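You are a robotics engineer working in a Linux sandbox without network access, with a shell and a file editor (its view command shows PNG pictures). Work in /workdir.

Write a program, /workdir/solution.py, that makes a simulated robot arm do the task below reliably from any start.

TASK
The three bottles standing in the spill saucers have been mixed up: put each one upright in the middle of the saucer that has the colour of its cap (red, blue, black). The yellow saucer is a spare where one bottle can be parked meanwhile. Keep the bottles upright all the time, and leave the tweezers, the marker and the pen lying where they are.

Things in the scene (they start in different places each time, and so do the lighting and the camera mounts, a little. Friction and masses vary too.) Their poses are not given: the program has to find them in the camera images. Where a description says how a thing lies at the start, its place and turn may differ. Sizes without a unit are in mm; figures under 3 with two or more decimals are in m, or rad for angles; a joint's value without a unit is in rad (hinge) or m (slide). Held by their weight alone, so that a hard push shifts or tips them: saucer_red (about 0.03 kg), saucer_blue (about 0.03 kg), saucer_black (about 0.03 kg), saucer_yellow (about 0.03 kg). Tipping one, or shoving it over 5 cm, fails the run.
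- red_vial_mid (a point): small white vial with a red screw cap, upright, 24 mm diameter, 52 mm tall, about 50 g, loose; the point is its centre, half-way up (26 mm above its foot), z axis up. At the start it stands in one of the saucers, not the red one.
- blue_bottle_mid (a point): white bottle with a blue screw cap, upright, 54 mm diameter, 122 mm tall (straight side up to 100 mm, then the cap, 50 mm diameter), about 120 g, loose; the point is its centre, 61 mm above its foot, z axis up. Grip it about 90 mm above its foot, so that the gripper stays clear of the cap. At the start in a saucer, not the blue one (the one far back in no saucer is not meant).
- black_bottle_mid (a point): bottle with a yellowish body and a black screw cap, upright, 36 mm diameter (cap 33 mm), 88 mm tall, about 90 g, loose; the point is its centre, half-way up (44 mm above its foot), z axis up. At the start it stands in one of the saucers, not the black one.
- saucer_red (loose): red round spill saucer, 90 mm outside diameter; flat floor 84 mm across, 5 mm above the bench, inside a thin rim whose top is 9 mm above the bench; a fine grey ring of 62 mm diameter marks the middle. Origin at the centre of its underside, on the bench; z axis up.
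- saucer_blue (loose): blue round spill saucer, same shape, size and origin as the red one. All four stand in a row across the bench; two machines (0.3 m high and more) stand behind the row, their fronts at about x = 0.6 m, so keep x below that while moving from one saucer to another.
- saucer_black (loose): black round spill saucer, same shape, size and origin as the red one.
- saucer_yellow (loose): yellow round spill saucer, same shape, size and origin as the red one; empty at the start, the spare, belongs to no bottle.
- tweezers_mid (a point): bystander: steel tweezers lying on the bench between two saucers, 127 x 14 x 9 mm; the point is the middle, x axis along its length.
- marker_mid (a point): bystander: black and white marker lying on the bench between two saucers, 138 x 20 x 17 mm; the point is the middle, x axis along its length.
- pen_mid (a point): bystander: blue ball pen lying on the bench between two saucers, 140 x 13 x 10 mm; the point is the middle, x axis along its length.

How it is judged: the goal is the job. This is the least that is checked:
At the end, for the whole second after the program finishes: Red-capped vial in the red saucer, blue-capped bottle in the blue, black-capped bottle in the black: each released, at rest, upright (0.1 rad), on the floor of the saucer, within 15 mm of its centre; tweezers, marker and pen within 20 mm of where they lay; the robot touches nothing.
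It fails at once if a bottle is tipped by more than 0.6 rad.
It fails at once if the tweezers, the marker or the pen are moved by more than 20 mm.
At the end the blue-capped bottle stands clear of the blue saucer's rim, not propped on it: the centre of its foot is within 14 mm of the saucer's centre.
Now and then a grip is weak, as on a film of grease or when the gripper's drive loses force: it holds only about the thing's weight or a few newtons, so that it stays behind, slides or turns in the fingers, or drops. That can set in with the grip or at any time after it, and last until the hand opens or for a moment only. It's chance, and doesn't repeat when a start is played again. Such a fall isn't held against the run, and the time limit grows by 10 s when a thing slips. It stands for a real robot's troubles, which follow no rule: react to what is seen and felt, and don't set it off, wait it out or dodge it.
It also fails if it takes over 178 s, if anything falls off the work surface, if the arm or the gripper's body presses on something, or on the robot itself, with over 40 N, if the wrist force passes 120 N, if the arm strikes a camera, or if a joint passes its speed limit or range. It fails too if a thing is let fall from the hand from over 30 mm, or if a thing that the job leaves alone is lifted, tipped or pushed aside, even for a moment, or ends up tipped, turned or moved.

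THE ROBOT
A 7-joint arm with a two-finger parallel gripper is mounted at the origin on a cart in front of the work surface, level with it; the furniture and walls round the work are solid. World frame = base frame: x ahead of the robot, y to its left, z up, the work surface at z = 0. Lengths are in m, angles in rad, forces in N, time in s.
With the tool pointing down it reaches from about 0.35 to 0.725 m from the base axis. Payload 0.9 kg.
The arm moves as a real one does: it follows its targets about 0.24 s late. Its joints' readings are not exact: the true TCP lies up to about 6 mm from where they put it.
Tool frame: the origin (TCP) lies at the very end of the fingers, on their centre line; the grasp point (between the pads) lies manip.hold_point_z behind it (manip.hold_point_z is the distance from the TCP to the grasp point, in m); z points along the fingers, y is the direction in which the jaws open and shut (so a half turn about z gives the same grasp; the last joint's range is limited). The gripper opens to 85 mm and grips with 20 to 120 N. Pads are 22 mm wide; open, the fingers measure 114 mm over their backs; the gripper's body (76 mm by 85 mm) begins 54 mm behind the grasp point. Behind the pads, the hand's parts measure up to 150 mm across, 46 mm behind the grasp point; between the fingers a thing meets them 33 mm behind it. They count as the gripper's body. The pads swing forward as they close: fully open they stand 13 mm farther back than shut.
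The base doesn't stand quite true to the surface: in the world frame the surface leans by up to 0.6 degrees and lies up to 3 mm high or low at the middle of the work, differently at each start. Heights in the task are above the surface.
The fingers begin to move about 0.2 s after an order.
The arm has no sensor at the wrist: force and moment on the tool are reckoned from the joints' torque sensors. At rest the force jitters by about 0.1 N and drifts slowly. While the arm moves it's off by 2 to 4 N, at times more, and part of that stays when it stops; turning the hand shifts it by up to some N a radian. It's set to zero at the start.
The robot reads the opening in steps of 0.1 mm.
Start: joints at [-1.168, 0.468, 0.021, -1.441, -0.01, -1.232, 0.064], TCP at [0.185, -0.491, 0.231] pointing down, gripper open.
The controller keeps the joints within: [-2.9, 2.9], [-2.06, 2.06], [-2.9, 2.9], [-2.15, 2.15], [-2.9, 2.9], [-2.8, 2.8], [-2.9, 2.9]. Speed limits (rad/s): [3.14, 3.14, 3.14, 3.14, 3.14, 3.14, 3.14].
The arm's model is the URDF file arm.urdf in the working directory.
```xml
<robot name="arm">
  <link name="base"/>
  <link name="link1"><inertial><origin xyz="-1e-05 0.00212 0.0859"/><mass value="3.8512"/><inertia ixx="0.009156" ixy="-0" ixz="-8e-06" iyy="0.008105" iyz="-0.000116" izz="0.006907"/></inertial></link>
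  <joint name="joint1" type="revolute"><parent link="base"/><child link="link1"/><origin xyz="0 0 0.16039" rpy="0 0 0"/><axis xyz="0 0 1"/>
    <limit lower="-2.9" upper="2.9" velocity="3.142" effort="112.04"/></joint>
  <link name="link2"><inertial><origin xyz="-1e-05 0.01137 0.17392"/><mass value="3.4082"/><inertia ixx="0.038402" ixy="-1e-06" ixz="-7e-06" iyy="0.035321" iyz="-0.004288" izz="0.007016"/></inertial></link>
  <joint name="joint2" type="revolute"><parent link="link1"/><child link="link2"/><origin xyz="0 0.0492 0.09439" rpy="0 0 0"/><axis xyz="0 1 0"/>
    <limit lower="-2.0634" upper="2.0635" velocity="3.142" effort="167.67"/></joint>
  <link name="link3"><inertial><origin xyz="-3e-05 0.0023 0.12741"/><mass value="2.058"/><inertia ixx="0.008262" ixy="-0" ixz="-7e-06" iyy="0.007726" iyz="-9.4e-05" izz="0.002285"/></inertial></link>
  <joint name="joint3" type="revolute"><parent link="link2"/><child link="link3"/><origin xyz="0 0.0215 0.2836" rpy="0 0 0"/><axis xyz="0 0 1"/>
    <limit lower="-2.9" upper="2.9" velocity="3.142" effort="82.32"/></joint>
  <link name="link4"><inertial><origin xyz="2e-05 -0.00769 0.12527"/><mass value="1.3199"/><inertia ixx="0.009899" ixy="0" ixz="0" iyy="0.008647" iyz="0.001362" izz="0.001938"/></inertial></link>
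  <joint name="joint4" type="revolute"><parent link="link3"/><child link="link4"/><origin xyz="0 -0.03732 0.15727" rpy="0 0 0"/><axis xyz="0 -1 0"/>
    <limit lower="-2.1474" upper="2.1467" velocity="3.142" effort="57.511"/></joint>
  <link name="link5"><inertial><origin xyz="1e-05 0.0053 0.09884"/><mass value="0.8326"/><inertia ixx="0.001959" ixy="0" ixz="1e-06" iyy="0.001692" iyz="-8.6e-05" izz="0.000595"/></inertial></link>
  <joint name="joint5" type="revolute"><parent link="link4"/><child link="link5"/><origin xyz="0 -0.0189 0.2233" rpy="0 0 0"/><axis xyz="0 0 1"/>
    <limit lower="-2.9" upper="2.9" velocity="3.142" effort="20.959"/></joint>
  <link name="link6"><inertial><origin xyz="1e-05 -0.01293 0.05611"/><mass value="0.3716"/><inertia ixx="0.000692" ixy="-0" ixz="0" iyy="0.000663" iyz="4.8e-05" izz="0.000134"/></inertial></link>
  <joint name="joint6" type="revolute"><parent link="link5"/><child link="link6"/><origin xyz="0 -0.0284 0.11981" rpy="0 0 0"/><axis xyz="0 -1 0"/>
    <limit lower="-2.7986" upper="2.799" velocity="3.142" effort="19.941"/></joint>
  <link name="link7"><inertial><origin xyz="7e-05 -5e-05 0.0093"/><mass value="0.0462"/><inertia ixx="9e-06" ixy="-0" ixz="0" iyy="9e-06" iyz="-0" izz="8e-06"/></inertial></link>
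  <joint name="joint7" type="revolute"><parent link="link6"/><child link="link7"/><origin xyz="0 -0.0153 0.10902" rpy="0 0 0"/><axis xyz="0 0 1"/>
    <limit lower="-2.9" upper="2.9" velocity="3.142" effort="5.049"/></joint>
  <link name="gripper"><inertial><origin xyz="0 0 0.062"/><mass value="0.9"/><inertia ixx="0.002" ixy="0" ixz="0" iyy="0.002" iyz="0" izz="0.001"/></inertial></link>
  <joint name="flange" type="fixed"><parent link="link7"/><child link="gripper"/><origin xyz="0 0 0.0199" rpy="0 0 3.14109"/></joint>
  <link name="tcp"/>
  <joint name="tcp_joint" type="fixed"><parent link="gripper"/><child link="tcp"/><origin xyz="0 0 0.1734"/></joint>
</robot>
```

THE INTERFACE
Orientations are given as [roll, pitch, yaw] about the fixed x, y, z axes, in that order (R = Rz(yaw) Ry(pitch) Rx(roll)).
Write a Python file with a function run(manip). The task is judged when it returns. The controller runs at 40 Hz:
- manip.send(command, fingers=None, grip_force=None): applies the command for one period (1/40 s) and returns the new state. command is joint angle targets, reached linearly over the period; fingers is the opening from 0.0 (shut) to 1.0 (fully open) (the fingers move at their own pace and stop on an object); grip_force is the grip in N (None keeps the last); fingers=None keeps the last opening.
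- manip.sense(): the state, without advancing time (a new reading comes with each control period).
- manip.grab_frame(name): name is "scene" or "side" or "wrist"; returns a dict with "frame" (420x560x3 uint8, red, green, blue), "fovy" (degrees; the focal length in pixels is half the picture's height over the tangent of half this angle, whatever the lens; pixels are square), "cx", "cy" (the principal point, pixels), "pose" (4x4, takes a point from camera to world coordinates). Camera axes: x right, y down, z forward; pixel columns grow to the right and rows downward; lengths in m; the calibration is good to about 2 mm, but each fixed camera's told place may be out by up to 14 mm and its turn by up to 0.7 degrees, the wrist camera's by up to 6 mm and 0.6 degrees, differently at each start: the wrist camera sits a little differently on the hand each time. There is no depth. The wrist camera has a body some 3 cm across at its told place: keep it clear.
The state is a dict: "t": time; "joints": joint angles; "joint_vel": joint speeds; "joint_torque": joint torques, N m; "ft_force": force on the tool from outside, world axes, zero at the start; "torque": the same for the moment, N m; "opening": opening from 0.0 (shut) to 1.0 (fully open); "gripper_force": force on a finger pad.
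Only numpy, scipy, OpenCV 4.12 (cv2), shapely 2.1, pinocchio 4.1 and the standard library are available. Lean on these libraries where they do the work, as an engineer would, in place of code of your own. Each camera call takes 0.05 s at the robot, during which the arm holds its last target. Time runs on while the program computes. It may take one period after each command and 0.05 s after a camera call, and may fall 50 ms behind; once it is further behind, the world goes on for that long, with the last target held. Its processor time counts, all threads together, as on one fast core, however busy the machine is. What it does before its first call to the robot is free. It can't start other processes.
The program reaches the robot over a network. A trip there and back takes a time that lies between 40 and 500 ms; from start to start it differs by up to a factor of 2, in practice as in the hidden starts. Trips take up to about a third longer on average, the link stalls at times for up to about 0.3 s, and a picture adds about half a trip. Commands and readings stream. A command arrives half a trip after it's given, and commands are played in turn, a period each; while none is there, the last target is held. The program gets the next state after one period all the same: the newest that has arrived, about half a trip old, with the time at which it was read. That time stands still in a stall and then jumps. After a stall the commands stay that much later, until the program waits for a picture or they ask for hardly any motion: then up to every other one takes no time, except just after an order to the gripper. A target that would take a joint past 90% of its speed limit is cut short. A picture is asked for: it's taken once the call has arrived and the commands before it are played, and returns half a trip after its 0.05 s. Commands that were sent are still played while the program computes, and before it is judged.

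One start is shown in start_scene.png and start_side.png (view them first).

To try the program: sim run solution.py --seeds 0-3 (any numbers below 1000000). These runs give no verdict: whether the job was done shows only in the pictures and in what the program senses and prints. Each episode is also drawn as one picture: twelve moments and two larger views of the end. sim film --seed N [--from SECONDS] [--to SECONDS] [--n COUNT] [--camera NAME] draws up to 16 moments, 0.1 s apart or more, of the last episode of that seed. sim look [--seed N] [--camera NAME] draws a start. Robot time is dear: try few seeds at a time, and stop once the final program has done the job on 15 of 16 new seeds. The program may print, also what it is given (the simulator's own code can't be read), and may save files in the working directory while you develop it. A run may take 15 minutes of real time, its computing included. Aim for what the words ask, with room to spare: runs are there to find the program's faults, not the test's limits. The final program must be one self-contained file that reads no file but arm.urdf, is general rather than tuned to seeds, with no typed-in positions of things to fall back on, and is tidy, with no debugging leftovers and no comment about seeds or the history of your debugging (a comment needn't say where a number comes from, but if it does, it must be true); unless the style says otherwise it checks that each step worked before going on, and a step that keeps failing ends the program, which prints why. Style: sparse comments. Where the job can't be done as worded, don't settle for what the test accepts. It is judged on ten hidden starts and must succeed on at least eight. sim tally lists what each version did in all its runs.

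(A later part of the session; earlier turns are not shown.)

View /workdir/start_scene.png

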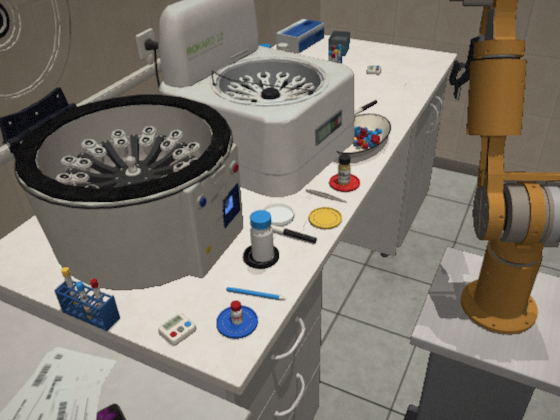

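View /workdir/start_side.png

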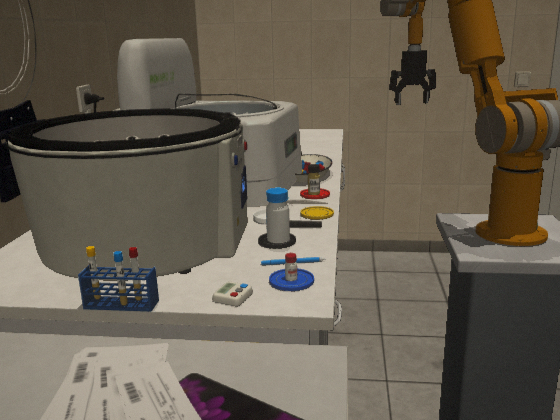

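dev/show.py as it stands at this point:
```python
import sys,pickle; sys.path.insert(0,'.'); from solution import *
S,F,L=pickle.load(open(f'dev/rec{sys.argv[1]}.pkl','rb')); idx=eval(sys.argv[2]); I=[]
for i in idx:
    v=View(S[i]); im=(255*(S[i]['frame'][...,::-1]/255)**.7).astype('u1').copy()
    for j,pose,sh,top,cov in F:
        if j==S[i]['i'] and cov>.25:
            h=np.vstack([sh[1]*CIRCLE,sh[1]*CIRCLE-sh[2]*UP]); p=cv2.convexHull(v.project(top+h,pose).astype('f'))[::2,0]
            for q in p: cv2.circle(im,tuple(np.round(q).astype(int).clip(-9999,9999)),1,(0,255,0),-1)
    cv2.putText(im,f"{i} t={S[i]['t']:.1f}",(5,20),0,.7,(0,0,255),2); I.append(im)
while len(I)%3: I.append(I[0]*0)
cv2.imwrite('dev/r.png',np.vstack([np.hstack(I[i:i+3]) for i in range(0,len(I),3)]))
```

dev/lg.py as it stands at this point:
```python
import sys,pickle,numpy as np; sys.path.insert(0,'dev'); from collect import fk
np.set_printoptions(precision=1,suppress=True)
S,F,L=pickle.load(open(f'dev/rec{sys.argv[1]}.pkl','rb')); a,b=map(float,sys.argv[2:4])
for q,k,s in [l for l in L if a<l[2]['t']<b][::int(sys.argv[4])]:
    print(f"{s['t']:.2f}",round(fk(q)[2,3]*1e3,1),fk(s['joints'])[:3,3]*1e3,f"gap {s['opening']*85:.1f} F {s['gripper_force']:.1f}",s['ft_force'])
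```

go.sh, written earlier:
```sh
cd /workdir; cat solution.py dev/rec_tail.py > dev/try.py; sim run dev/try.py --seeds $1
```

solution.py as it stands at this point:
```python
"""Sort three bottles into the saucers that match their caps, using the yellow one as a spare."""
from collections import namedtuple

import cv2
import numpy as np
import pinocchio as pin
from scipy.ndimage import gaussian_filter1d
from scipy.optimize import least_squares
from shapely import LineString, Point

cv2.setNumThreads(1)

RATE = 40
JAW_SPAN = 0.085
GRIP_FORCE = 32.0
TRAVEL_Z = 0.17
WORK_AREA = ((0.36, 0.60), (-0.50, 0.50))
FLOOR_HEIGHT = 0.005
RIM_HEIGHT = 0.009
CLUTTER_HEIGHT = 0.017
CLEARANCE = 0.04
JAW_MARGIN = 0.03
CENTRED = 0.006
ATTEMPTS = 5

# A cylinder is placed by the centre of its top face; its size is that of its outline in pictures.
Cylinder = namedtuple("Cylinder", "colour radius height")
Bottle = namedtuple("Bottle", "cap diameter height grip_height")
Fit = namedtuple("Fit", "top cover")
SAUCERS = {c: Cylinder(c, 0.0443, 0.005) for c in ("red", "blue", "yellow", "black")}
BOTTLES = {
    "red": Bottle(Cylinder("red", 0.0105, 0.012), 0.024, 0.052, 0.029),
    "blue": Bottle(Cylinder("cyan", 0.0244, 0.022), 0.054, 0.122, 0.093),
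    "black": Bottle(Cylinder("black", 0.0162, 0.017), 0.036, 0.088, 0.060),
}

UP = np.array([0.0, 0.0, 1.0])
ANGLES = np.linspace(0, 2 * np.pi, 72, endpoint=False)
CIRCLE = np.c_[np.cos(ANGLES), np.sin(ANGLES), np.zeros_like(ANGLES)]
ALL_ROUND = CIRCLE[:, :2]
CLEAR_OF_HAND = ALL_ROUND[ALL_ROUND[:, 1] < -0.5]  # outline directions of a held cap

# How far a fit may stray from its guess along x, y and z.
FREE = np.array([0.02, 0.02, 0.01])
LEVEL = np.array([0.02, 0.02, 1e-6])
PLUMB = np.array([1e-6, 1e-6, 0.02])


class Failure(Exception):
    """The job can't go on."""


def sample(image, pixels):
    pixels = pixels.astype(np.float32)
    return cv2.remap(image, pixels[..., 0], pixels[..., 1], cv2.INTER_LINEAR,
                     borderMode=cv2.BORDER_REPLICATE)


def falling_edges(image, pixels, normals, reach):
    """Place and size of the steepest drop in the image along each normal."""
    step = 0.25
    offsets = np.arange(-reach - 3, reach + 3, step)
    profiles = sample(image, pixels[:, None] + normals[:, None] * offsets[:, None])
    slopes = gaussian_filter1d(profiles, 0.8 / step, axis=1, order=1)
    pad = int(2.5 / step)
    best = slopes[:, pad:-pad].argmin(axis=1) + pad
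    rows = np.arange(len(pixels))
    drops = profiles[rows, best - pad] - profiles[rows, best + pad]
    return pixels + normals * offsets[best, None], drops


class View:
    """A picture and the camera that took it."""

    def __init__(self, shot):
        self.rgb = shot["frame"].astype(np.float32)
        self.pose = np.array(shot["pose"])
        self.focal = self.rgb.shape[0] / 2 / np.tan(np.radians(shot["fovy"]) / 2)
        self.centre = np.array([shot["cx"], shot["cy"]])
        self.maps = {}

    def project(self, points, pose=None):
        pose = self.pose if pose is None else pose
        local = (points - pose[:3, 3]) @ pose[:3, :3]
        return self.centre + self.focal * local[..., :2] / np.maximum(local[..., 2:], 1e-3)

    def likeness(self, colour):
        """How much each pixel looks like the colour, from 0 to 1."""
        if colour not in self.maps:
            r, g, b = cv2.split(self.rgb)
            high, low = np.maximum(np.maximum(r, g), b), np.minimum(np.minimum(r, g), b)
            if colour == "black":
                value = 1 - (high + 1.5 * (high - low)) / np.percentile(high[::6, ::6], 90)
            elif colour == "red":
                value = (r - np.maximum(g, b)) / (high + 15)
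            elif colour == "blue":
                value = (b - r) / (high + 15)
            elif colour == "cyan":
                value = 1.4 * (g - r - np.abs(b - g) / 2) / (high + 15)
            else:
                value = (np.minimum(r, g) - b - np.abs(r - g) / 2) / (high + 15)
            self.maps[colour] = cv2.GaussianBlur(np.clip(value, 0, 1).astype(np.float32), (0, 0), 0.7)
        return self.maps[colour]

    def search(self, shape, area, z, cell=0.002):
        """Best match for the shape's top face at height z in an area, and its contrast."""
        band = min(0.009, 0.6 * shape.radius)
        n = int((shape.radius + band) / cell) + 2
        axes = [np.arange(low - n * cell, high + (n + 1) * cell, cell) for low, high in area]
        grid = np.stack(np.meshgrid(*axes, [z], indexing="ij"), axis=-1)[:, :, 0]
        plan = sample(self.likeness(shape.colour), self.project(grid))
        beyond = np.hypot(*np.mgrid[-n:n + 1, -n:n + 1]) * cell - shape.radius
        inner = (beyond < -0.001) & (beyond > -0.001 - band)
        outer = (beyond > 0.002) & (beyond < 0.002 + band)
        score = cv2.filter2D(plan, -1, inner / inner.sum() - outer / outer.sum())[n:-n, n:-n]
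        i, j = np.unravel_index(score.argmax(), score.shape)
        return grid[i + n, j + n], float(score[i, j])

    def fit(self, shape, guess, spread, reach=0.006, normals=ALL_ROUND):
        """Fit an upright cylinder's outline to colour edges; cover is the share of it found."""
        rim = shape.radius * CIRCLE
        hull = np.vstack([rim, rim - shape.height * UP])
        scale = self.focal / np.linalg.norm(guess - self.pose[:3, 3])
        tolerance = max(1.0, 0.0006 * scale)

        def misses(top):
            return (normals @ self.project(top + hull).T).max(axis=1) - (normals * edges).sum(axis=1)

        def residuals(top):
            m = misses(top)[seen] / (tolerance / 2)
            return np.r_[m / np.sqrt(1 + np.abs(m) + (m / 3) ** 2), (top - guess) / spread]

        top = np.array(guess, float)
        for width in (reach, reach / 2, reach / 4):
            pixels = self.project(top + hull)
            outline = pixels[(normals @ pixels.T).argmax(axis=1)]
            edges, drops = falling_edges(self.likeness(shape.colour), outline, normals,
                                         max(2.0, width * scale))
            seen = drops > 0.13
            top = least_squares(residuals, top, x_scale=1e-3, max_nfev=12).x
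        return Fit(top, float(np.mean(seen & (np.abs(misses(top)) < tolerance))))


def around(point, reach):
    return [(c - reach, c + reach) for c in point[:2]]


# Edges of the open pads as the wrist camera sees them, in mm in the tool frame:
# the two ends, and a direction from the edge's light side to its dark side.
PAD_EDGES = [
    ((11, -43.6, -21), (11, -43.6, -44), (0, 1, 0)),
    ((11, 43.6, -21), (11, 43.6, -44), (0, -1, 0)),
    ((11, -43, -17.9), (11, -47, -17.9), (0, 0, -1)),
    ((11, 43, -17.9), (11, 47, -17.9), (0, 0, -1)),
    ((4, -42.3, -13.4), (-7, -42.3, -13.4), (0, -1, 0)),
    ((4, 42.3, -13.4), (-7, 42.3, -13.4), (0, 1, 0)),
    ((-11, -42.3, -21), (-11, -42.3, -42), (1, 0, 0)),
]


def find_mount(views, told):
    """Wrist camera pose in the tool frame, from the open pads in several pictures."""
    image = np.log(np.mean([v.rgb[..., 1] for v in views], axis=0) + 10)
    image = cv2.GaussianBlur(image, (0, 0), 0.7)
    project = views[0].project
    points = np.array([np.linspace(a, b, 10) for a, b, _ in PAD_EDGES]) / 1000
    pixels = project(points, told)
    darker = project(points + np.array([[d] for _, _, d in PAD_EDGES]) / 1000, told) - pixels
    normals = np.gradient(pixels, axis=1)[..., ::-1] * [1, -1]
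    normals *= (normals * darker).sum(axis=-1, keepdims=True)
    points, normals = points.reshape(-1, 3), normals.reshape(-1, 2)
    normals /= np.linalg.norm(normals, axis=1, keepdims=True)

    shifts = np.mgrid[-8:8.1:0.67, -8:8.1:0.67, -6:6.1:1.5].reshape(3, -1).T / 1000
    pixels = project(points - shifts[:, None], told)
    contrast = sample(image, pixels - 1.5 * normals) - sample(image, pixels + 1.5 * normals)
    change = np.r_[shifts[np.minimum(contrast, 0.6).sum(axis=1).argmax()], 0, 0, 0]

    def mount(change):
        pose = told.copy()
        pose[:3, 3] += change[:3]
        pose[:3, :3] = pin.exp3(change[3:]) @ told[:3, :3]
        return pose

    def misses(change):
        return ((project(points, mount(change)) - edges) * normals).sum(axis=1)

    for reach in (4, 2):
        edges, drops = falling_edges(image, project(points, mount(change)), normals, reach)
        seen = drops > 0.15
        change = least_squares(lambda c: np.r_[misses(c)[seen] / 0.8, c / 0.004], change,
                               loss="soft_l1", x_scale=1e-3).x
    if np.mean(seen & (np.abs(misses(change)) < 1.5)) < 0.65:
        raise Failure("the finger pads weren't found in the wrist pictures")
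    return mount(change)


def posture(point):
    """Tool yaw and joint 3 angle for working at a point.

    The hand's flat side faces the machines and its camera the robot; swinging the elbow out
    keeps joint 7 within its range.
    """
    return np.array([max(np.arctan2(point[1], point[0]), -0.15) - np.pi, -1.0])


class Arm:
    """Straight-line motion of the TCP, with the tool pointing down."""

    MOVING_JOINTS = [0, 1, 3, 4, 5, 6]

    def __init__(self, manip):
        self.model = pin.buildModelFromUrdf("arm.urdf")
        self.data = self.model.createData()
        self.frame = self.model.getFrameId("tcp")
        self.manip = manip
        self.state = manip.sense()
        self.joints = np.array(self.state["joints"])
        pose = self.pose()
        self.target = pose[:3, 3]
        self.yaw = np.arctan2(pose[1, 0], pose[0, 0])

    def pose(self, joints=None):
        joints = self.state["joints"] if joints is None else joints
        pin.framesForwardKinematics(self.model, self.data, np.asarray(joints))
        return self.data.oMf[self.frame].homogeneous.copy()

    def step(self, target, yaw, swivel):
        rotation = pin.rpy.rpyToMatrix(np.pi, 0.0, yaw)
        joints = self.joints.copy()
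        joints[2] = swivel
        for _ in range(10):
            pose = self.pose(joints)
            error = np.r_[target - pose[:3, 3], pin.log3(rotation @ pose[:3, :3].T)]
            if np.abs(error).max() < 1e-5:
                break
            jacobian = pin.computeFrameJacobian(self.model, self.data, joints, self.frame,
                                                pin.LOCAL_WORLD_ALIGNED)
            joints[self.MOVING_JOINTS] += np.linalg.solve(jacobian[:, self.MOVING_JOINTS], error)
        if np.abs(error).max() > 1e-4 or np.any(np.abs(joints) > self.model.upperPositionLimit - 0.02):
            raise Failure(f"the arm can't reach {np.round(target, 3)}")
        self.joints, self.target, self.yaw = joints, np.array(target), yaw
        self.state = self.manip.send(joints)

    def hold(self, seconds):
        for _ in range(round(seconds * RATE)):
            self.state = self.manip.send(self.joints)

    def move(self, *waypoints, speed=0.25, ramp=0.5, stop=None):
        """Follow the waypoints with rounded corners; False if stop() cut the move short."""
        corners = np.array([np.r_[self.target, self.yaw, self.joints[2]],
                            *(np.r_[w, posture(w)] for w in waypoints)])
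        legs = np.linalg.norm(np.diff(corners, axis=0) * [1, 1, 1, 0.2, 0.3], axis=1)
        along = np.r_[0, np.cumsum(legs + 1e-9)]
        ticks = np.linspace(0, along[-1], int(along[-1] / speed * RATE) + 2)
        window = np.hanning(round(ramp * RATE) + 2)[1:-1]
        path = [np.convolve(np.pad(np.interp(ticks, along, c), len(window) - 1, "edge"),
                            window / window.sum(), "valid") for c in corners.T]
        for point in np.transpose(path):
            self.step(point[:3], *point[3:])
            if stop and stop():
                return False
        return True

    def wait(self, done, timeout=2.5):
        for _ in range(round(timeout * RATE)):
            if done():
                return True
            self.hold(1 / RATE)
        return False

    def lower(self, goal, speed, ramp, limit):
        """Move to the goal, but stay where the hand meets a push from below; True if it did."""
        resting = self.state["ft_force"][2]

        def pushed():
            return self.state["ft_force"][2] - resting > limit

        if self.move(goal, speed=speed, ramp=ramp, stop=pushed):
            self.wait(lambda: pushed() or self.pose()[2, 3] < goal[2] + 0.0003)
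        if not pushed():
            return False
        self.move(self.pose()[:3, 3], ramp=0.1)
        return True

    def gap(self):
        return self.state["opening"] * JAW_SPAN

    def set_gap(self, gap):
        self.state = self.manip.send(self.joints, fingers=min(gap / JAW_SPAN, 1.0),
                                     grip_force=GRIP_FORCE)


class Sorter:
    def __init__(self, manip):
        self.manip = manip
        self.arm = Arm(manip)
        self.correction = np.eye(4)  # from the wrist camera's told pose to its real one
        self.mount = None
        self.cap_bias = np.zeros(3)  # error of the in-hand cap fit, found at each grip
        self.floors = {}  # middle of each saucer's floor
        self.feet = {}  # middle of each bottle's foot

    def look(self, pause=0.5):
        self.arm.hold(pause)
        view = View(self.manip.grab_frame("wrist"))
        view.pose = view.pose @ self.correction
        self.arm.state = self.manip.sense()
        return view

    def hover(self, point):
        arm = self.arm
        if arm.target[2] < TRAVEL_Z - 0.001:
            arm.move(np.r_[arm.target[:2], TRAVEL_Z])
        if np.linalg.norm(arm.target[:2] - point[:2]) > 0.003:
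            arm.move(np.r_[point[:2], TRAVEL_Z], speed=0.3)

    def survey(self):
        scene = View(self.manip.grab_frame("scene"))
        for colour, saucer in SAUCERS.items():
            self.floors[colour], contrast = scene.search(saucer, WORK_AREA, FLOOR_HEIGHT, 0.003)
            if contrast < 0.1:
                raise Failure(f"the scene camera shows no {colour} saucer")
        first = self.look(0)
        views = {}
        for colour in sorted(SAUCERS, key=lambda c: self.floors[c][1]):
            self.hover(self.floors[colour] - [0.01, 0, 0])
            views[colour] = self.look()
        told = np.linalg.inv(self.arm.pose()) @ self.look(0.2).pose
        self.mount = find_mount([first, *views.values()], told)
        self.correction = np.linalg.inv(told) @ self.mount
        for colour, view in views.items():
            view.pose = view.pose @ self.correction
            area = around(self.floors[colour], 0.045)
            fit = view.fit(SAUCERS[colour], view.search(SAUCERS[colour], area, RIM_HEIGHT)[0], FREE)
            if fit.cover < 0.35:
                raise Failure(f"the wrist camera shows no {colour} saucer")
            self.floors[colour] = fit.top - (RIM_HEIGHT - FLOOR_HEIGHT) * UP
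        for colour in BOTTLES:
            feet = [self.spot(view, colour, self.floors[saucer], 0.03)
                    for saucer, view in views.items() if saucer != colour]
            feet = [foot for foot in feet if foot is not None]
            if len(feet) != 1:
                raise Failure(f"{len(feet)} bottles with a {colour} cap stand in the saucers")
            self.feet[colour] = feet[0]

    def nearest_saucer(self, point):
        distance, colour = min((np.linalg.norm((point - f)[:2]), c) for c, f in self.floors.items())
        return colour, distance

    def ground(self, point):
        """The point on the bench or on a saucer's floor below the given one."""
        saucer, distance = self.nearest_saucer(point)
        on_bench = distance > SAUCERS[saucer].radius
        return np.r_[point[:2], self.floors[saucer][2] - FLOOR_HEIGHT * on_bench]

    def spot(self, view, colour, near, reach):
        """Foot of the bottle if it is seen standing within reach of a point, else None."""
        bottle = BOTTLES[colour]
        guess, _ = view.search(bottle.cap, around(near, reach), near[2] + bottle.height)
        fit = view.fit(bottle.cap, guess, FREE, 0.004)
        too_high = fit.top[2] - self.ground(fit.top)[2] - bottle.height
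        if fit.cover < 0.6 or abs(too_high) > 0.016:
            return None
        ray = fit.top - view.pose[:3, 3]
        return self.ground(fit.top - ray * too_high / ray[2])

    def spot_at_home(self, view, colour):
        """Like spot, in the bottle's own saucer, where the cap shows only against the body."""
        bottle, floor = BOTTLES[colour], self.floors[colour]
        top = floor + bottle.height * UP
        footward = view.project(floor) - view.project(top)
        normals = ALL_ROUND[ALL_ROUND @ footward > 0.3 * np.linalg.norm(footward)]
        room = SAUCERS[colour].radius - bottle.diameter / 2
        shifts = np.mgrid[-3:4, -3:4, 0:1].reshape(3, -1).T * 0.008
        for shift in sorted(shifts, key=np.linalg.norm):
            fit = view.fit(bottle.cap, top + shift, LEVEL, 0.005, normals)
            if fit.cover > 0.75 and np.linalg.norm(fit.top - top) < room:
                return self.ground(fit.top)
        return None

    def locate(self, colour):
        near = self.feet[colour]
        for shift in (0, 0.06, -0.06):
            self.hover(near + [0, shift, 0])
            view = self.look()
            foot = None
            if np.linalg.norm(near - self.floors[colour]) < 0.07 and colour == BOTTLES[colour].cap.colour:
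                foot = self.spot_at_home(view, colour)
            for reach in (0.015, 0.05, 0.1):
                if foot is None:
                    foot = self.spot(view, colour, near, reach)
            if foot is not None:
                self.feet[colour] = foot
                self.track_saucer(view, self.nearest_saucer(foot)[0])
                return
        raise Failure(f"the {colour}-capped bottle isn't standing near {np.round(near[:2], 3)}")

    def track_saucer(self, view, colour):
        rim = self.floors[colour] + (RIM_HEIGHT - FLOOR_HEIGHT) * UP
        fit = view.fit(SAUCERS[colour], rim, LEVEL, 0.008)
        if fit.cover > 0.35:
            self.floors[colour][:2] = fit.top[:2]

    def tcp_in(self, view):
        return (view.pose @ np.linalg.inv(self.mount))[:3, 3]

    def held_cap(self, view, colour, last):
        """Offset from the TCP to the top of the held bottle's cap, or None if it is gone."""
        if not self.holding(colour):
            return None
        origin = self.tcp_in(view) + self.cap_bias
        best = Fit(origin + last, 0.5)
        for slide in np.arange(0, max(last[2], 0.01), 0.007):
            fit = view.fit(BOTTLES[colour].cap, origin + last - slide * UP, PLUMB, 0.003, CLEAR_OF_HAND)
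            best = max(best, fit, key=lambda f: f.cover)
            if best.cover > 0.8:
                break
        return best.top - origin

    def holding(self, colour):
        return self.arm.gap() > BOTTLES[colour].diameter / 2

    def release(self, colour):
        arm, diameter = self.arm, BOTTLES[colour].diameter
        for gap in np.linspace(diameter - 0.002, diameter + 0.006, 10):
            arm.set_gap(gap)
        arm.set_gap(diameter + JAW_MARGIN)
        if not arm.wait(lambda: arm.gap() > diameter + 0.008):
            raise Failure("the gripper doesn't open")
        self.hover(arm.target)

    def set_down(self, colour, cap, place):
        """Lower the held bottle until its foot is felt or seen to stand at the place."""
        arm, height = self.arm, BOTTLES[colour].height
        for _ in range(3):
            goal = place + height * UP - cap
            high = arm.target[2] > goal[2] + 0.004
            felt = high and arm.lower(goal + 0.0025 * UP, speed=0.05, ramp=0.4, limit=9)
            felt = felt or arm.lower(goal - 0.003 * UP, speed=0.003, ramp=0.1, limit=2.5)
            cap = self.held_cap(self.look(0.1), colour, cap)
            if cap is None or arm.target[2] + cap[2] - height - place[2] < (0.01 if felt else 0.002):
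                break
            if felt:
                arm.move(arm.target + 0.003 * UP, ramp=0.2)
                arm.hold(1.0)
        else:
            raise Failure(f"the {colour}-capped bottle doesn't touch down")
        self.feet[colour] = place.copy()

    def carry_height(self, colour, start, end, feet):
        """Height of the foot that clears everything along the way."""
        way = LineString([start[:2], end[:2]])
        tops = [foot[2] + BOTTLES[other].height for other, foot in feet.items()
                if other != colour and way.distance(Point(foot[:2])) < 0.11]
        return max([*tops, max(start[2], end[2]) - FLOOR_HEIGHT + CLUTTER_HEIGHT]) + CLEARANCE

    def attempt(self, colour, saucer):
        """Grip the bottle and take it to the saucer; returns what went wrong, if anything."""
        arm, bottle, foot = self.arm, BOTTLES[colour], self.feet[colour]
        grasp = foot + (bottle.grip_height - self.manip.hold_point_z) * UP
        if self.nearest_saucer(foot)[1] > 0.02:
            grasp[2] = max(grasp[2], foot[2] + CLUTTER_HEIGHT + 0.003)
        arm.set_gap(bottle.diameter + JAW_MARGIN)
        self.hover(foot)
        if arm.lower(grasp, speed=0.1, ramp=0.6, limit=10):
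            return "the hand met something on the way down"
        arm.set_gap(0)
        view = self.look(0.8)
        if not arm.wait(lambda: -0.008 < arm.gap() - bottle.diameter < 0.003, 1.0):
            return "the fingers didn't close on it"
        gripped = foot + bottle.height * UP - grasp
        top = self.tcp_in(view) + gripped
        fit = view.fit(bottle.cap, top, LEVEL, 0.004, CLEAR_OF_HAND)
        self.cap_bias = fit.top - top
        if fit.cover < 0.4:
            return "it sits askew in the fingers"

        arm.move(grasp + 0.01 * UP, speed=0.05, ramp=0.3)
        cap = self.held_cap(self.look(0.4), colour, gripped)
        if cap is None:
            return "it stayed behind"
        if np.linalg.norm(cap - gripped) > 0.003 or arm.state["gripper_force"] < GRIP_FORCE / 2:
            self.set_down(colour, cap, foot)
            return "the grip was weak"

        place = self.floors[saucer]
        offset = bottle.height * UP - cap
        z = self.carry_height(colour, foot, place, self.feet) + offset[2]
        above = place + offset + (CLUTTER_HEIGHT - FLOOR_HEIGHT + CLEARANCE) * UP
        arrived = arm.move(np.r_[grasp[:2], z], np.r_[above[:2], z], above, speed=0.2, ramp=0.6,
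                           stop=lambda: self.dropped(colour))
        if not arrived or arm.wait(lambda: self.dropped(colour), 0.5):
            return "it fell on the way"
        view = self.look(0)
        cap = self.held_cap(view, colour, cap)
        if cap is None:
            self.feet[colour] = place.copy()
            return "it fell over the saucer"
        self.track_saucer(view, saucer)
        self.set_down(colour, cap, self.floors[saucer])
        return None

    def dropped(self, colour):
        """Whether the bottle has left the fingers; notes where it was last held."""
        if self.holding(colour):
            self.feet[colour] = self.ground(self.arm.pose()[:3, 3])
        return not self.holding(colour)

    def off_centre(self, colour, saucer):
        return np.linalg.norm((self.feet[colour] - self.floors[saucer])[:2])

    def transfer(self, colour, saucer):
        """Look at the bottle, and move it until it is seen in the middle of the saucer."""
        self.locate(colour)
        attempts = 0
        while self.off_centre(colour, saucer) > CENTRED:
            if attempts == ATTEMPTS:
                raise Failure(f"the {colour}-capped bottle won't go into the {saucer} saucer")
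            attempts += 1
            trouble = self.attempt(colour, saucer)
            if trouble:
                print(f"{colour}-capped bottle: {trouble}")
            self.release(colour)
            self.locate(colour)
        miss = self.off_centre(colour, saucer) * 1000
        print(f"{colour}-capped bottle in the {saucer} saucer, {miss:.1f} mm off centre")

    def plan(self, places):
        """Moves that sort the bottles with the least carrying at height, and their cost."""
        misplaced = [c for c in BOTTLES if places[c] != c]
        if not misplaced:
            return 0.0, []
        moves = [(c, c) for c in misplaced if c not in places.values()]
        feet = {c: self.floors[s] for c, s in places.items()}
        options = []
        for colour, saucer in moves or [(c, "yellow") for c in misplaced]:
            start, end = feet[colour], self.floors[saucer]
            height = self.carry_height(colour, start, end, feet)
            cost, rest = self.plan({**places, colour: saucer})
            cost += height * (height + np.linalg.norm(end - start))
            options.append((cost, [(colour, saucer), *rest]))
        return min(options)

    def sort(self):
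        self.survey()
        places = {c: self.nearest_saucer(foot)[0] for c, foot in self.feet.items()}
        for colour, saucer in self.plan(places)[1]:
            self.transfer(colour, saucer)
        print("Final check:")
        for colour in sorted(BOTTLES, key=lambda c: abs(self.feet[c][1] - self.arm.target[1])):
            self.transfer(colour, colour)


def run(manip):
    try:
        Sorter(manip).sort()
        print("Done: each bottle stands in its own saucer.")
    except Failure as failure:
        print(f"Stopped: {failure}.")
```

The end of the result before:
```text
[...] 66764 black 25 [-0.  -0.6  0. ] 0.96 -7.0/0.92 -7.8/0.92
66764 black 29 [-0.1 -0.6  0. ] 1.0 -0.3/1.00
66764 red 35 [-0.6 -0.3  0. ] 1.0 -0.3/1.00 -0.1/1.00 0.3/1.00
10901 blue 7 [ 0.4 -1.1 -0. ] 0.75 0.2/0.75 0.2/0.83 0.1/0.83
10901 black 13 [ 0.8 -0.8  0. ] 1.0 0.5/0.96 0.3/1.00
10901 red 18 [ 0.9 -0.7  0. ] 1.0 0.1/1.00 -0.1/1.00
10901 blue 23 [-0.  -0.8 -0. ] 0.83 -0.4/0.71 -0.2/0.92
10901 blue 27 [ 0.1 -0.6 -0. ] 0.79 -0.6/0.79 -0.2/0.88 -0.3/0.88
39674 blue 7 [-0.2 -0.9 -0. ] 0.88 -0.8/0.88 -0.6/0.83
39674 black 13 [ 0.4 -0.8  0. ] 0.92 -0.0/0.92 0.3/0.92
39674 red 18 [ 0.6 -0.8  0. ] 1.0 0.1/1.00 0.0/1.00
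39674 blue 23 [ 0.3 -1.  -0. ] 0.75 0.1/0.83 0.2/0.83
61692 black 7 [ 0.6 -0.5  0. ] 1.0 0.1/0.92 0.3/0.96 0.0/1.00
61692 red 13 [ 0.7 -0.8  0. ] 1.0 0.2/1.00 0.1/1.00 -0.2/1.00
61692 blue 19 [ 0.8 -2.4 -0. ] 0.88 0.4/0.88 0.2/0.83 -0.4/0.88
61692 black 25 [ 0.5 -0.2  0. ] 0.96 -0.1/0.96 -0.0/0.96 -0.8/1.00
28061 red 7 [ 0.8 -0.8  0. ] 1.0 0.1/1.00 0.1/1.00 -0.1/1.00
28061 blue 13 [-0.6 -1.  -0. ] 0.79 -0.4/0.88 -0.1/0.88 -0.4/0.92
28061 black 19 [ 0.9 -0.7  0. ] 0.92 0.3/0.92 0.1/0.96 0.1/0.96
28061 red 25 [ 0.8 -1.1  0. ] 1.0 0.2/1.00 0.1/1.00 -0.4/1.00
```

```bash
cd /workdir; cat > dev/inject.py <<'E'

_dr=Sorter.dropped; N={}
def dr(s,c):
    N[c]=N.get(c,0)+1; k={'red':8,'black':45,'blue':38}[c]
    if N[c]==k: s.arm.set_gap(BOTTLES[c].diameter+.004); print('   INJECT',c,round(s.arm.state['t'],1))
    if N[c]==k+14: s.arm.set_gap(0)
    return _dr(s,c)
Sorter.dropped=dr
E
cat solution.py dev/rec_tail.py dev/inject.py > dev/drop.py; sim run dev/drop.py --seeds 3-4
```

```text
seed 3: ran (27.67 s, 0.22 s of it while the program computed)
  peaks (forces smoothed over 0.04 s; joint_speed as a share of its limit): {'wrist_N': 8.31, 'joint_speed': 0.32}
  printed:
       INJECT red 18.4
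    red-capped bottle: it fell on the way
    Stopped: the red-capped bottle isn't standing near [0.485 0.046].
    rec 28061
seed 4: ran (31.36 s, 0.23 s of it while the program computed)
  peaks (forces smoothed over 0.04 s; joint_speed as a share of its limit): {'wrist_N': 2.56, 'joint_speed': 0.33}
  printed:
       INJECT red 21.0
    red-capped bottle: it fell on the way
    Stopped: the red-capped bottle isn't standing near [ 0.496 -0.302].
    rec 91606
seed 3 drawn, picture: /workdir/pics/film_26_3.png
seed 4 drawn, picture: /workdir/pics/film_26_4.png
2 run
```

```bash
cd /workdir; python3 dev/show.py 28061 "[10,11,12]"; cp dev/r.png dev/r0.png; python3 dev/show.py 91606 "[10,11,12]"; python3 -c "
import cv2,numpy as np; cv2.imwrite('dev/r.png',np.vstack([cv2.imread('dev/r0.png'),cv2.imread('dev/r.png')]))"; python3 dev/lg.py 28061 18.4 20 3;  python3 dev/lg.py 91606 21 22.5 3
```

View /workdir/dev/r.png

```text
18.43 27.5 [484.3  66.5  23.1] gap 22.3 F 31.9 [ 1.  -3.3 -2.4]
18.48 33.5 [484.4  66.7  23.2] gap 22.3 F 31.9 [ 1.  -3.3 -2.6]
18.57 42.0 [484.4  66.8  23.2] gap 22.3 F 31.9 [ 1.1 -3.4 -2.5]
18.64 51.0 [484.3  66.8  23.6] gap 22.3 F 31.9 [ 1.3 -3.1 -2.8]
18.72 58.5 [484.2  66.8  24.6] gap 22.3 F 31.9 [ 0.8 -2.7 -2.8]
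18.79 61.8 [484.1  66.7  27. ] gap 27.4 F 0.0 [ 1.2 -2.5 -2.7]
18.86 64.5 [484.1  66.5  31. ] gap 28.0 F 0.0 [ 1.1 -1.7 -2.7]
18.95 65.2 [484.3  66.   38.5] gap 28.0 F 0.0 [ 1.3 -2.4 -2.7]
19.01 65.3 [484.4  65.4  43.6] gap 28.0 F 0.0 [-0.2 -2.3 -2.9]
19.10 65.3 [484.6  61.6  51.3] gap 28.0 F 0.0 [ 0.2 -1.5 -2.3]
19.17 65.3 [484.8  56.2  55.9] gap 25.6 F 0.0 [-0.  -2.1 -2.7]
19.25 65.3 [485.2  46.2  60.2] gap 13.5 F 0.0 [-1.3 -1.9 -0.5]
19.32 65.3 [485.8  36.2  62.4] gap 3.6 F 0.0 [-0.4 -2.2 -0.9]
19.38 65.3 [486.3  24.9  63.8] gap 0.0 F 0.0 [-0.6 -2.8 -0.9]
19.47 65.3 [486.7  10.   64.8] gap 0.0 F 0.0 [-0.3 -2.  -1.9]
19.52 65.3 [486.6  -0.9  65.1] gap 0.0 F 0.0 [-0.  -2.5 -1.8]
19.62 65.3 [485.9 -19.   65.2] gap 0.0 F 0.0 [-0.5 -3.6 -2.5]
19.68 65.3 [485.7 -26.7  65.3] gap 0.0 F 0.0 [ 0.5 -2.6 -1.5]
19.77 65.3 [485.7 -32.9  65.5] gap 9.5 F 0.0 [ 0.4 -2.3 -1.2]
19.85 65.3 [485.9 -35.7  65.6] gap 21.9 F 0.0 [ 0.3 -1.6 -1.2]
19.92 65.3 [486.  -36.8  65.7] gap 28.8 F 0.0 [ 0.5 -1.  -0.8]
19.98 65.3 [486.  -37.3  65.7] gap 33.5 F 0.0 [ 0.5 -0.6 -0.6]
21.01 31.0 [ 497.3 -322.2   29.2] gap 22.3 F 32.4 [ 4.3  5.6 -0.6]
21.11 33.4 [ 497.4 -322.2   29.3] gap 22.3 F 32.4 [ 4.2  5.5 -0.5]
21.18 39.5 [ 497.4 -322.2   29.3] gap 22.3 F 32.4 [ 4.1  5.5 -0.4]
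21.25 47.9 [ 497.4 -322.2   29.3] gap 22.3 F 32.4 [ 4.1  5.5 -0.4]
21.32 57.0 [ 497.4 -322.2   29.3] gap 22.3 F 32.4 [ 4.1  5.5 -0.4]
21.39 64.4 [ 497.4 -322.2   29.4] gap 22.3 F 32.4 [ 4.1  5.6 -0.5]
21.43 67.8 [ 497.3 -322.2   29.7] gap 22.3 F 32.4 [ 4.1  5.6 -0.4]
21.54 70.4 [ 497.2 -322.2   31.5] gap 23.0 F 16.6 [ 3.6  5.9 -0.7]
21.63 71.2 [ 497.1 -322.1   35.9] gap 28.0 F 0.0 [ 3.7  6.2 -0.1]
21.72 71.2 [ 496.9 -321.4   42.6] gap 28.0 F 0.0 [3.9 5.7 1.2]
21.77 71.2 [ 497.3 -320.1   47.6] gap 28.0 F 0.0 [3.3 5.1 1.1]
21.84 71.2 [ 498.6 -317.    55.3] gap 28.0 F 0.1 [3.3 5.3 1. ]
21.92 71.2 [ 498.1 -311.9   61.2] gap 27.5 F 0.0 [3.4 3.7 1.4]
21.99 71.2 [ 496.7 -305.2   65.3] gap 17.2 F 0.0 [4.3 4.8 0.9]
22.05 71.2 [ 495.3 -298.6   67.4] gap 8.5 F 0.0 [4.8 5.5 0.7]
22.16 71.2 [ 493.1 -283.9   69.7] gap 0.0 F 0.0 [4.3 3.6 0.7]
22.23 71.2 [ 491.6 -271.2   70.6] gap 0.0 F 0.0 [4.1 5.  0.9]
22.30 71.2 [ 490.3 -259.1   71.1] gap 0.0 F 0.0 [4.  5.2 0.2]
22.39 71.2 [ 488.3 -241.6   71.5] gap 0.0 F 0.0 [4.2 5.2 0.7]
22.47 71.2 [ 486.6 -227.1   71.6] gap 0.0 F 0.0 [ 3.1  4.6 -0.2]
```

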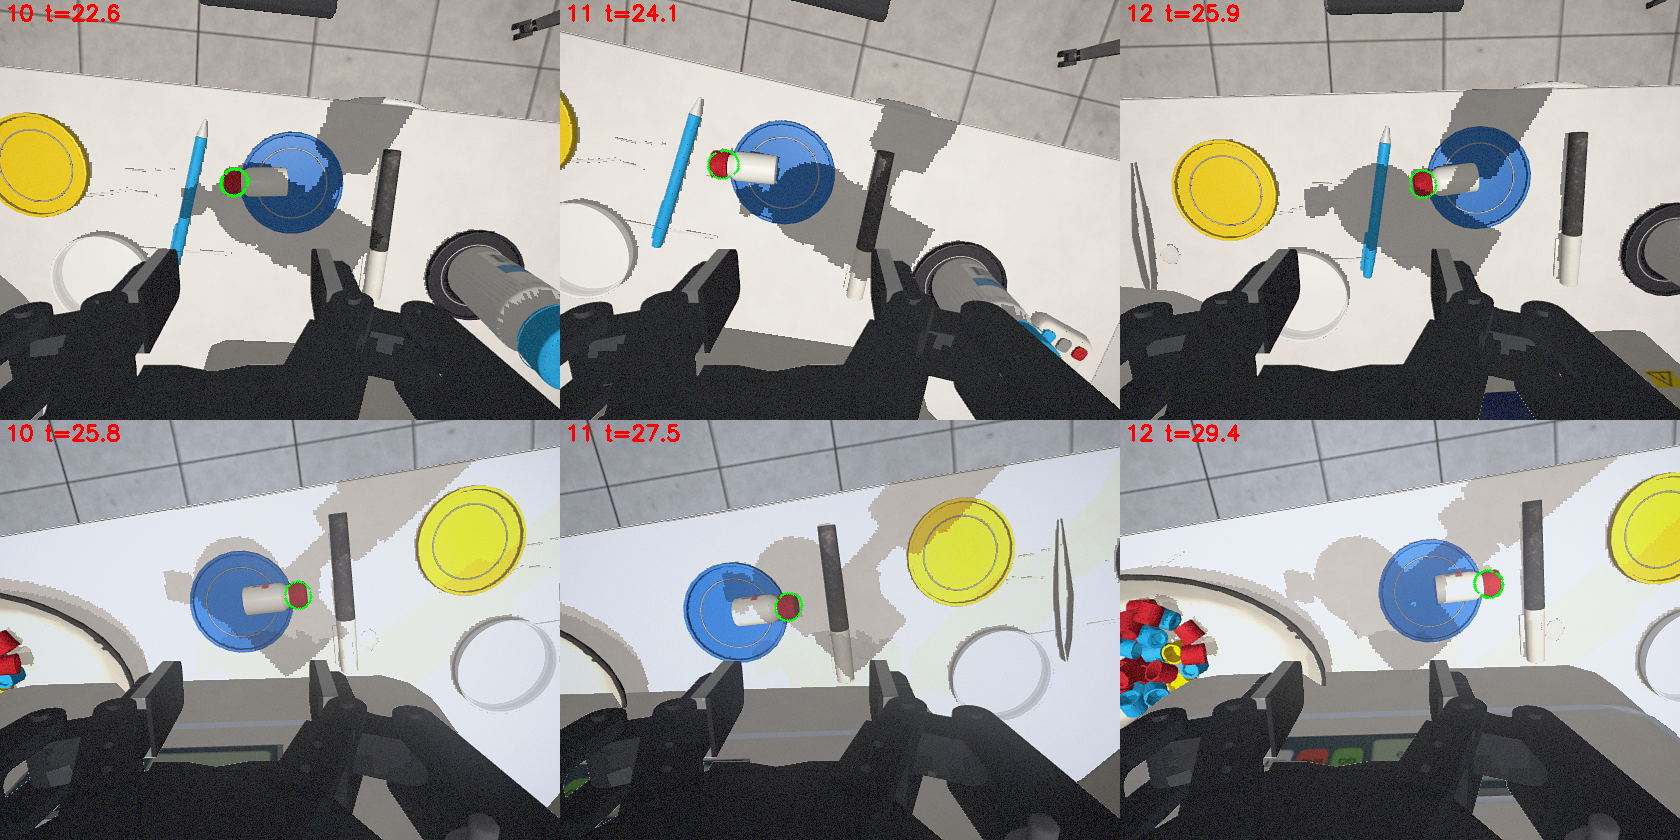

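```bash
cd /workdir; python3 - <<'E'
s=open('solution.py').read()
def rep(a,b):
    global s
    assert a in s,a
    s=s.replace(a,b)
def between(a,b,new):
    global s
    i=s.index(a); j=s.index(b,i); s=s[:i]+new+s[j:]
rep("CLEARANCE = 0.04\n","CLEARANCE = 0.04\nLIFT = 0.06  # takes the fingertips above a bottle that stays behind or falls\n")
between("        tops = [foot[2]","    def dropped",'''        tops = [foot[2] + BOTTLES[other].height + CLEARANCE for other, foot in feet.items()
                if other != colour and way.distance(Point(foot[:2])) < 0.11]
        return max(start[2] + LIFT, end[2] + LIFT, *tops)

    def pick(self, colour):
        """Grip and lift the bottle; returns the offset from the TCP to its cap."""
        arm, bottle, foot = self.arm, BOTTLES[colour], self.feet[colour]
        grasp = foot + (bottle.grip_height - self.manip.hold_point_z) * UP
        if self.nearest_saucer(foot)[1] > 0.02:
            grasp[2] = max(grasp[2], foot[2] + CLUTTER_HEIGHT + 0.003)
        arm.set_gap(bottle.diameter + JAW_MARGIN)
        self.hover(foot)
        if arm.lower(grasp, speed=0.1, ramp=0.6, limit=10):
            raise Mishap("the hand met something on the way down")
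        arm.set_gap(0)
        view = self.look(0.8)
        if not arm.wait(lambda: -0.008 < arm.gap() - bottle.diameter < 0.003, 1.0):
            raise Mishap("the fingers didn't close on it")
        gripped = foot + bottle.height * UP - grasp
        top = self.tcp_in(view) + gripped
        fit = view.fit(bottle.cap, top, LEVEL, 0.004, CLEAR_OF_HAND)
        if fit.cover < 0.4:
            raise Mishap("it sits askew in the fingers")
        self.cap_bias = fit.top - top

        arm.move(grasp + LIFT * UP, speed=0.08)
        cap = self.held_cap(self.look(), colour, gripped)
        if cap is None:
            raise Mishap("it stayed behind")
        if abs(cap[2] - gripped[2]) > 0.003 or arm.state["gripper_force"] < GRIP_FORCE / 2:
            self.set_down(colour, cap, foot)
            raise Mishap("the grip was weak")
        return cap

    def deliver(self, colour, cap, saucer):
        arm, place = self.arm, self.floors[saucer]
        offset = BOTTLES[colour].height * UP - cap
        z = self.carry_height(colour, self.feet[colour], place, self.feet) + offset[2]
        above = place + offset + LIFT * UP
        arrived = arm.move(np.r_[arm.target[:2], z], np.r_[above[:2], z], above,
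                           speed=0.2, ramp=0.6, stop=lambda: self.dropped(colour))
        if not arrived or arm.wait(lambda: self.dropped(colour), 0.5):
            raise Mishap("it fell on the way")
        view = self.look(0)
        self.feet[colour] = place.copy()
        cap = self.held_cap(view, colour, cap)
        if cap is None:
            raise Mishap("it fell over the saucer")
        self.track_saucer(view, saucer)
        self.set_down(colour, cap, self.floors[saucer])

''')
between("            trouble = self.attempt","            self.release(colour)\n            self.locate",'''            try:
                self.deliver(colour, self.pick(colour), saucer)
            except Mishap as mishap:
                print(f"{colour}-capped bottle: {mishap}")
''')
rep('''go on."""
''','''go on."""


class Mishap(Exception):
    """A try at moving a bottle went wrong, and may be repeated."""
''')
rep('''            if np.linalg.norm(near - self.floors[colour]) < 0.07 and colour == BOTTLES[colour].cap.colour:
''','''            if blends_in and np.linalg.norm(near - self.floors[colour]) < 0.07:
''')
rep("        for shift in (0, 0.06, -0.06):","        blends_in = BOTTLES[colour].cap.colour == SAUCERS[colour].colour\n        for shift in (0, 0.06, -0.06):")
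open('solution.py','w').write(s)
E
sed -i "s/{'red':8,'black':45,'blue':38}/{'red':1,'black':50,'blue':22}/" dev/inject.py; cat solution.py dev/rec_tail.py dev/inject.py > dev/drop.py; sim run dev/drop.py --seeds 3-4
```

```text
seed 3: ran (28.3 s, 0.18 s of it while the program computed)
  peaks (forces smoothed over 0.04 s; joint_speed as a share of its limit): {'wrist_N': 8.31, 'joint_speed': 0.32}
  printed:
       INJECT red 19.1
    red-capped bottle: it fell on the way
    Stopped: the red-capped bottle isn't standing near [0.486 0.043].
    rec 28061
seed 4: ran (32.03 s, 0.2 s of it while the program computed)
  peaks (forces smoothed over 0.04 s; joint_speed as a share of its limit): {'wrist_N': 2.64, 'joint_speed': 0.33}
  printed:
       INJECT red 21.7
    red-capped bottle: it fell on the way
    Stopped: the red-capped bottle isn't standing near [ 0.494 -0.294].
    rec 91606
seed 3 drawn, picture: /workdir/pics/film_28_3.png
seed 4 drawn, picture: /workdir/pics/film_28_4.png
2 run
```

```bash
cd /workdir; python3 dev/lg.py 28061 19.3 20.1 3; cp $(sim film --seed 3 --from 19.4 --to 20.1 --n 8 --camera side | awk '{print $2}') dev/r.png
```

View /workdir/dev/r.png

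```text
19.32 73.3 [484.4  66.9  73.2] gap 22.3 F 31.9 [ 1.9 -4.  -2.7]
19.38 73.3 [484.4  66.9  73.2] gap 22.3 F 31.9 [ 1.9 -4.  -2.7]
19.47 73.3 [484.4  66.9  73.2] gap 24.8 F 0.0 [ 1.9 -4.  -2.1]
19.52 73.3 [484.4  66.9  73.3] gap 28.0 F 0.0 [ 1.9 -4.1 -2.1]
19.62 73.3 [484.5  66.6  73.4] gap 28.0 F 0.1 [ 1.8 -3.8 -2. ]
19.68 73.3 [484.8  64.7  73.6] gap 28.0 F 0.0 [ 2.2 -2.6 -1.5]
19.77 73.3 [485.5  59.7  73.8] gap 28.0 F 0.0 [ 1.8 -2.4 -1.1]
19.85 73.3 [485.7  51.6  73.9] gap 24.5 F 0.0 [ 1.5 -1.2 -0.9]
19.92 73.3 [485.7  42.5  73.7] gap 14.8 F 0.0 [ 1.  -0.2 -0.6]
19.98 73.3 [485.6  33.1  73.6] gap 6.0 F 0.0 [ 0.6  0.2 -0.2]
20.07 73.3 [485.8  15.9  73.5] gap 0.0 F 0.0 [-0.9 -0.7 -2. ]
```

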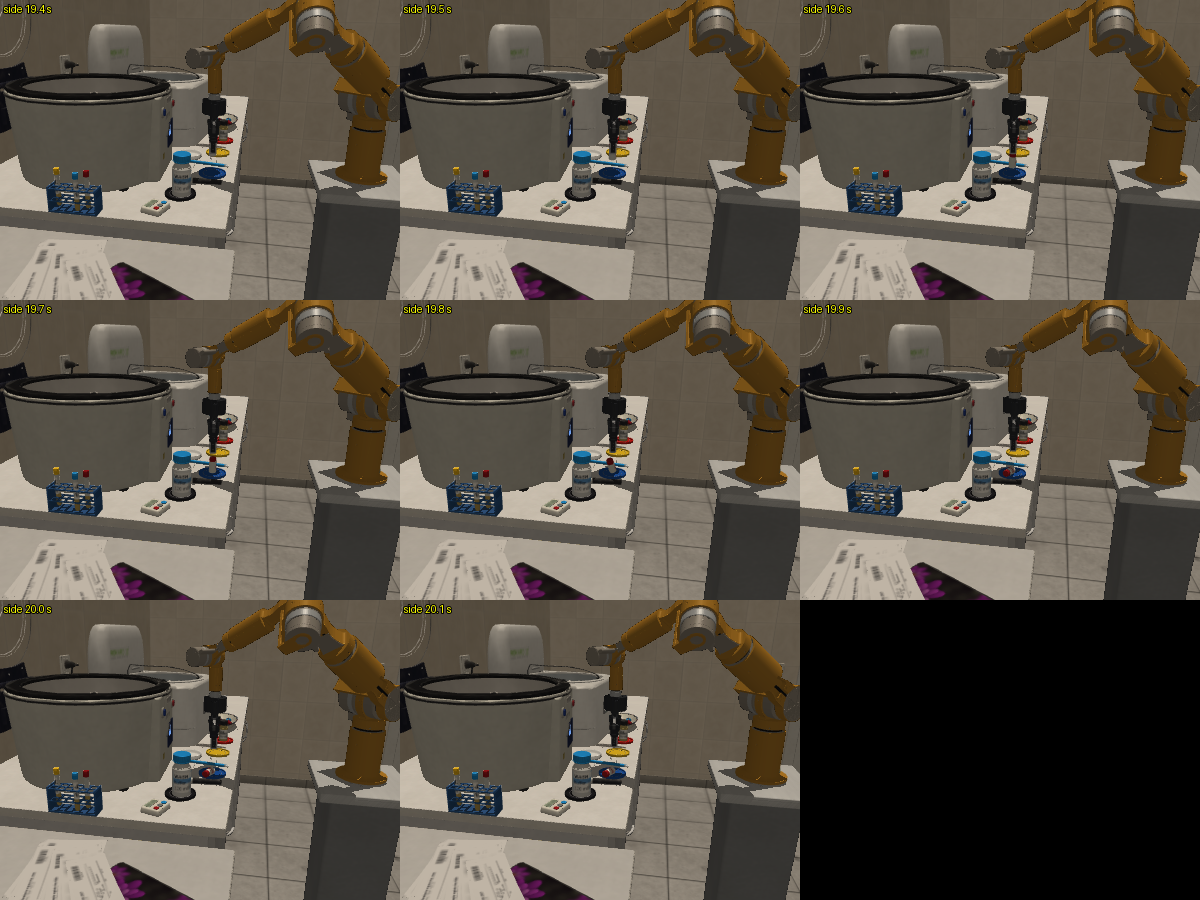

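```bash
cd /workdir; python3 - <<'E'
s=open('solution.py').read()
i=s.index("        arm.move(grasp + LIFT"); j=s.index("        return cap\n",i)
s=s[:i]+'''        for lift in (0.01, LIFT):
            arm.move(grasp + lift * UP, speed=0.08, ramp=0.4)
            cap = self.held_cap(self.look(0.4), colour, gripped)
            if cap is None:
                raise Mishap("it stayed behind")
            if abs(cap[2] - gripped[2]) > 0.003 or arm.state["gripper_force"] < GRIP_FORCE / 2:
                self.set_down(colour, cap, foot)
                raise Mishap("the grip was weak")
'''+s[j:]
open('solution.py','w').write(s)
E
bash dev/go.sh 20 | tee dev/out.txt | grep -v drawn; grep -q Done dev/out.txt && bash dev/go.sh 21-27 | grep -v -E "drawn|saucer, [01]\.. mm|Final"
```

```text
seed 20: ran (108.01 s, 0.35 s of it while the program computed)
  peaks (forces smoothed over 0.04 s; joint_speed as a share of its limit): {'wrist_N': 19.56, 'joint_speed': 0.33}
  printed:
    black-capped bottle in the yellow saucer, 0.2 mm off centre
    red-capped bottle in the red saucer, 0.3 mm off centre
       t=63.6 #23 held blue [ 0.   0.  47.6] cover 0.17 gap 49.7 F 33
       t=65.7 #24 held blue [ 0.   0.  47.7] cover 0.17 gap 49.7 F 33
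       lower 0.003 True 4.9
    blue-capped bottle in the blue saucer, 0.5 mm off centre
    black-capped bottle in the black saucer, 0.9 mm off centre
    Final check:
    black-capped bottle in the black saucer, 0.9 mm off centre
    blue-capped bottle in the blue saucer, 0.4 mm off centre
    red-capped bottle in the red saucer, 0.3 mm off centre
    Done: each bottle stands in its own saucer.
    rec 10315
1 run
seed 21: ran (95.68 s, 0.3 s of it while the program computed)
  peaks (forces smoothed over 0.04 s; joint_speed as a share of its limit): {'wrist_N': 12.93, 'joint_speed': 0.32}
  printed:
       t=25.8 #11 held blue [ 0.   0.  45.6] cover 0.92 gap 50.1 F 33
    Done: each bottle stands in its own saucer.
    rec 51023
seed 22: ran (120.3 s, 0.33 s of it while the program computed)
  peaks (forces smoothed over 0.04 s; joint_speed as a share of its limit): {'wrist_N': 16.29, 'joint_speed': 0.32}
  printed:
       t=64.5 #24 held blue [ 0.  -0.  27.4] cover 0.88 gap 48.8 F 35
    blue-capped bottle: the grip was weak
    Done: each bottle stands in its own saucer.
    rec 80016
seed 23: ran (100.45 s, 0.29 s of it while the program computed)
  peaks (forces smoothed over 0.04 s; joint_speed as a share of its limit): {'wrist_N': 12.8, 'joint_speed': 0.33}
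  printed:
    Done: each bottle stands in its own saucer.
    rec 82641
seed 24: ran (97.42 s, 0.37 s of it while the program computed)
  peaks (forces smoothed over 0.04 s; joint_speed as a share of its limit): {'wrist_N': 15.84, 'joint_speed': 0.33}
  printed:
       t=18.3 #9 held blue [-0.  -0.  46.5] cover 0.17 gap 49.7 F 33
       t=20.2 #10 held blue [ 0.  -0.  47.1] cover 0.12 gap 49.7 F 33
       t=76.5 #30 held blue [ 0.  0. 47.] cover 0.00 gap 50.1 F 33
       t=78.3 #31 held blue [ 0.   0.  47.1] cover 0.00 gap 50.1 F 33
    Done: each bottle stands in its own saucer.
    rec 20995
seed 25: ran (99.94 s, 0.28 s of it while the program computed)
  peaks (forces smoothed over 0.04 s; joint_speed as a share of its limit): {'wrist_N': 14.7, 'joint_speed': 0.32}
  printed:
       lower 0.003 True 5.4
    Done: each bottle stands in its own saucer.
    rec 56383
seed 26: ran (105.87 s, 0.27 s of it while the program computed)
  peaks (forces smoothed over 0.04 s; joint_speed as a share of its limit): {'wrist_N': 15.48, 'joint_speed': 0.33}
  printed:
       t=84.0 #30 held black [-0.  -0.  43.9] cover 1.00 gap 33.6 F 34
       t=86.0 #31 held black [-0.  -0.  43.9] cover 1.00 gap 33.6 F 34
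    Done: each bottle stands in its own saucer.
    rec 96796
seed 27: ran (97.12 s, 0.31 s of it while the program computed)
  peaks (forces smoothed over 0.04 s; joint_speed as a share of its limit): {'wrist_N': 13.04, 'joint_speed': 0.33}
  printed:
       t=48.1 #19 held blue [ 0.   0.  46.5] cover 0.67 gap 49.7 F 34
    Done: each bottle stands in its own saucer.
    rec 12900
7 run
```

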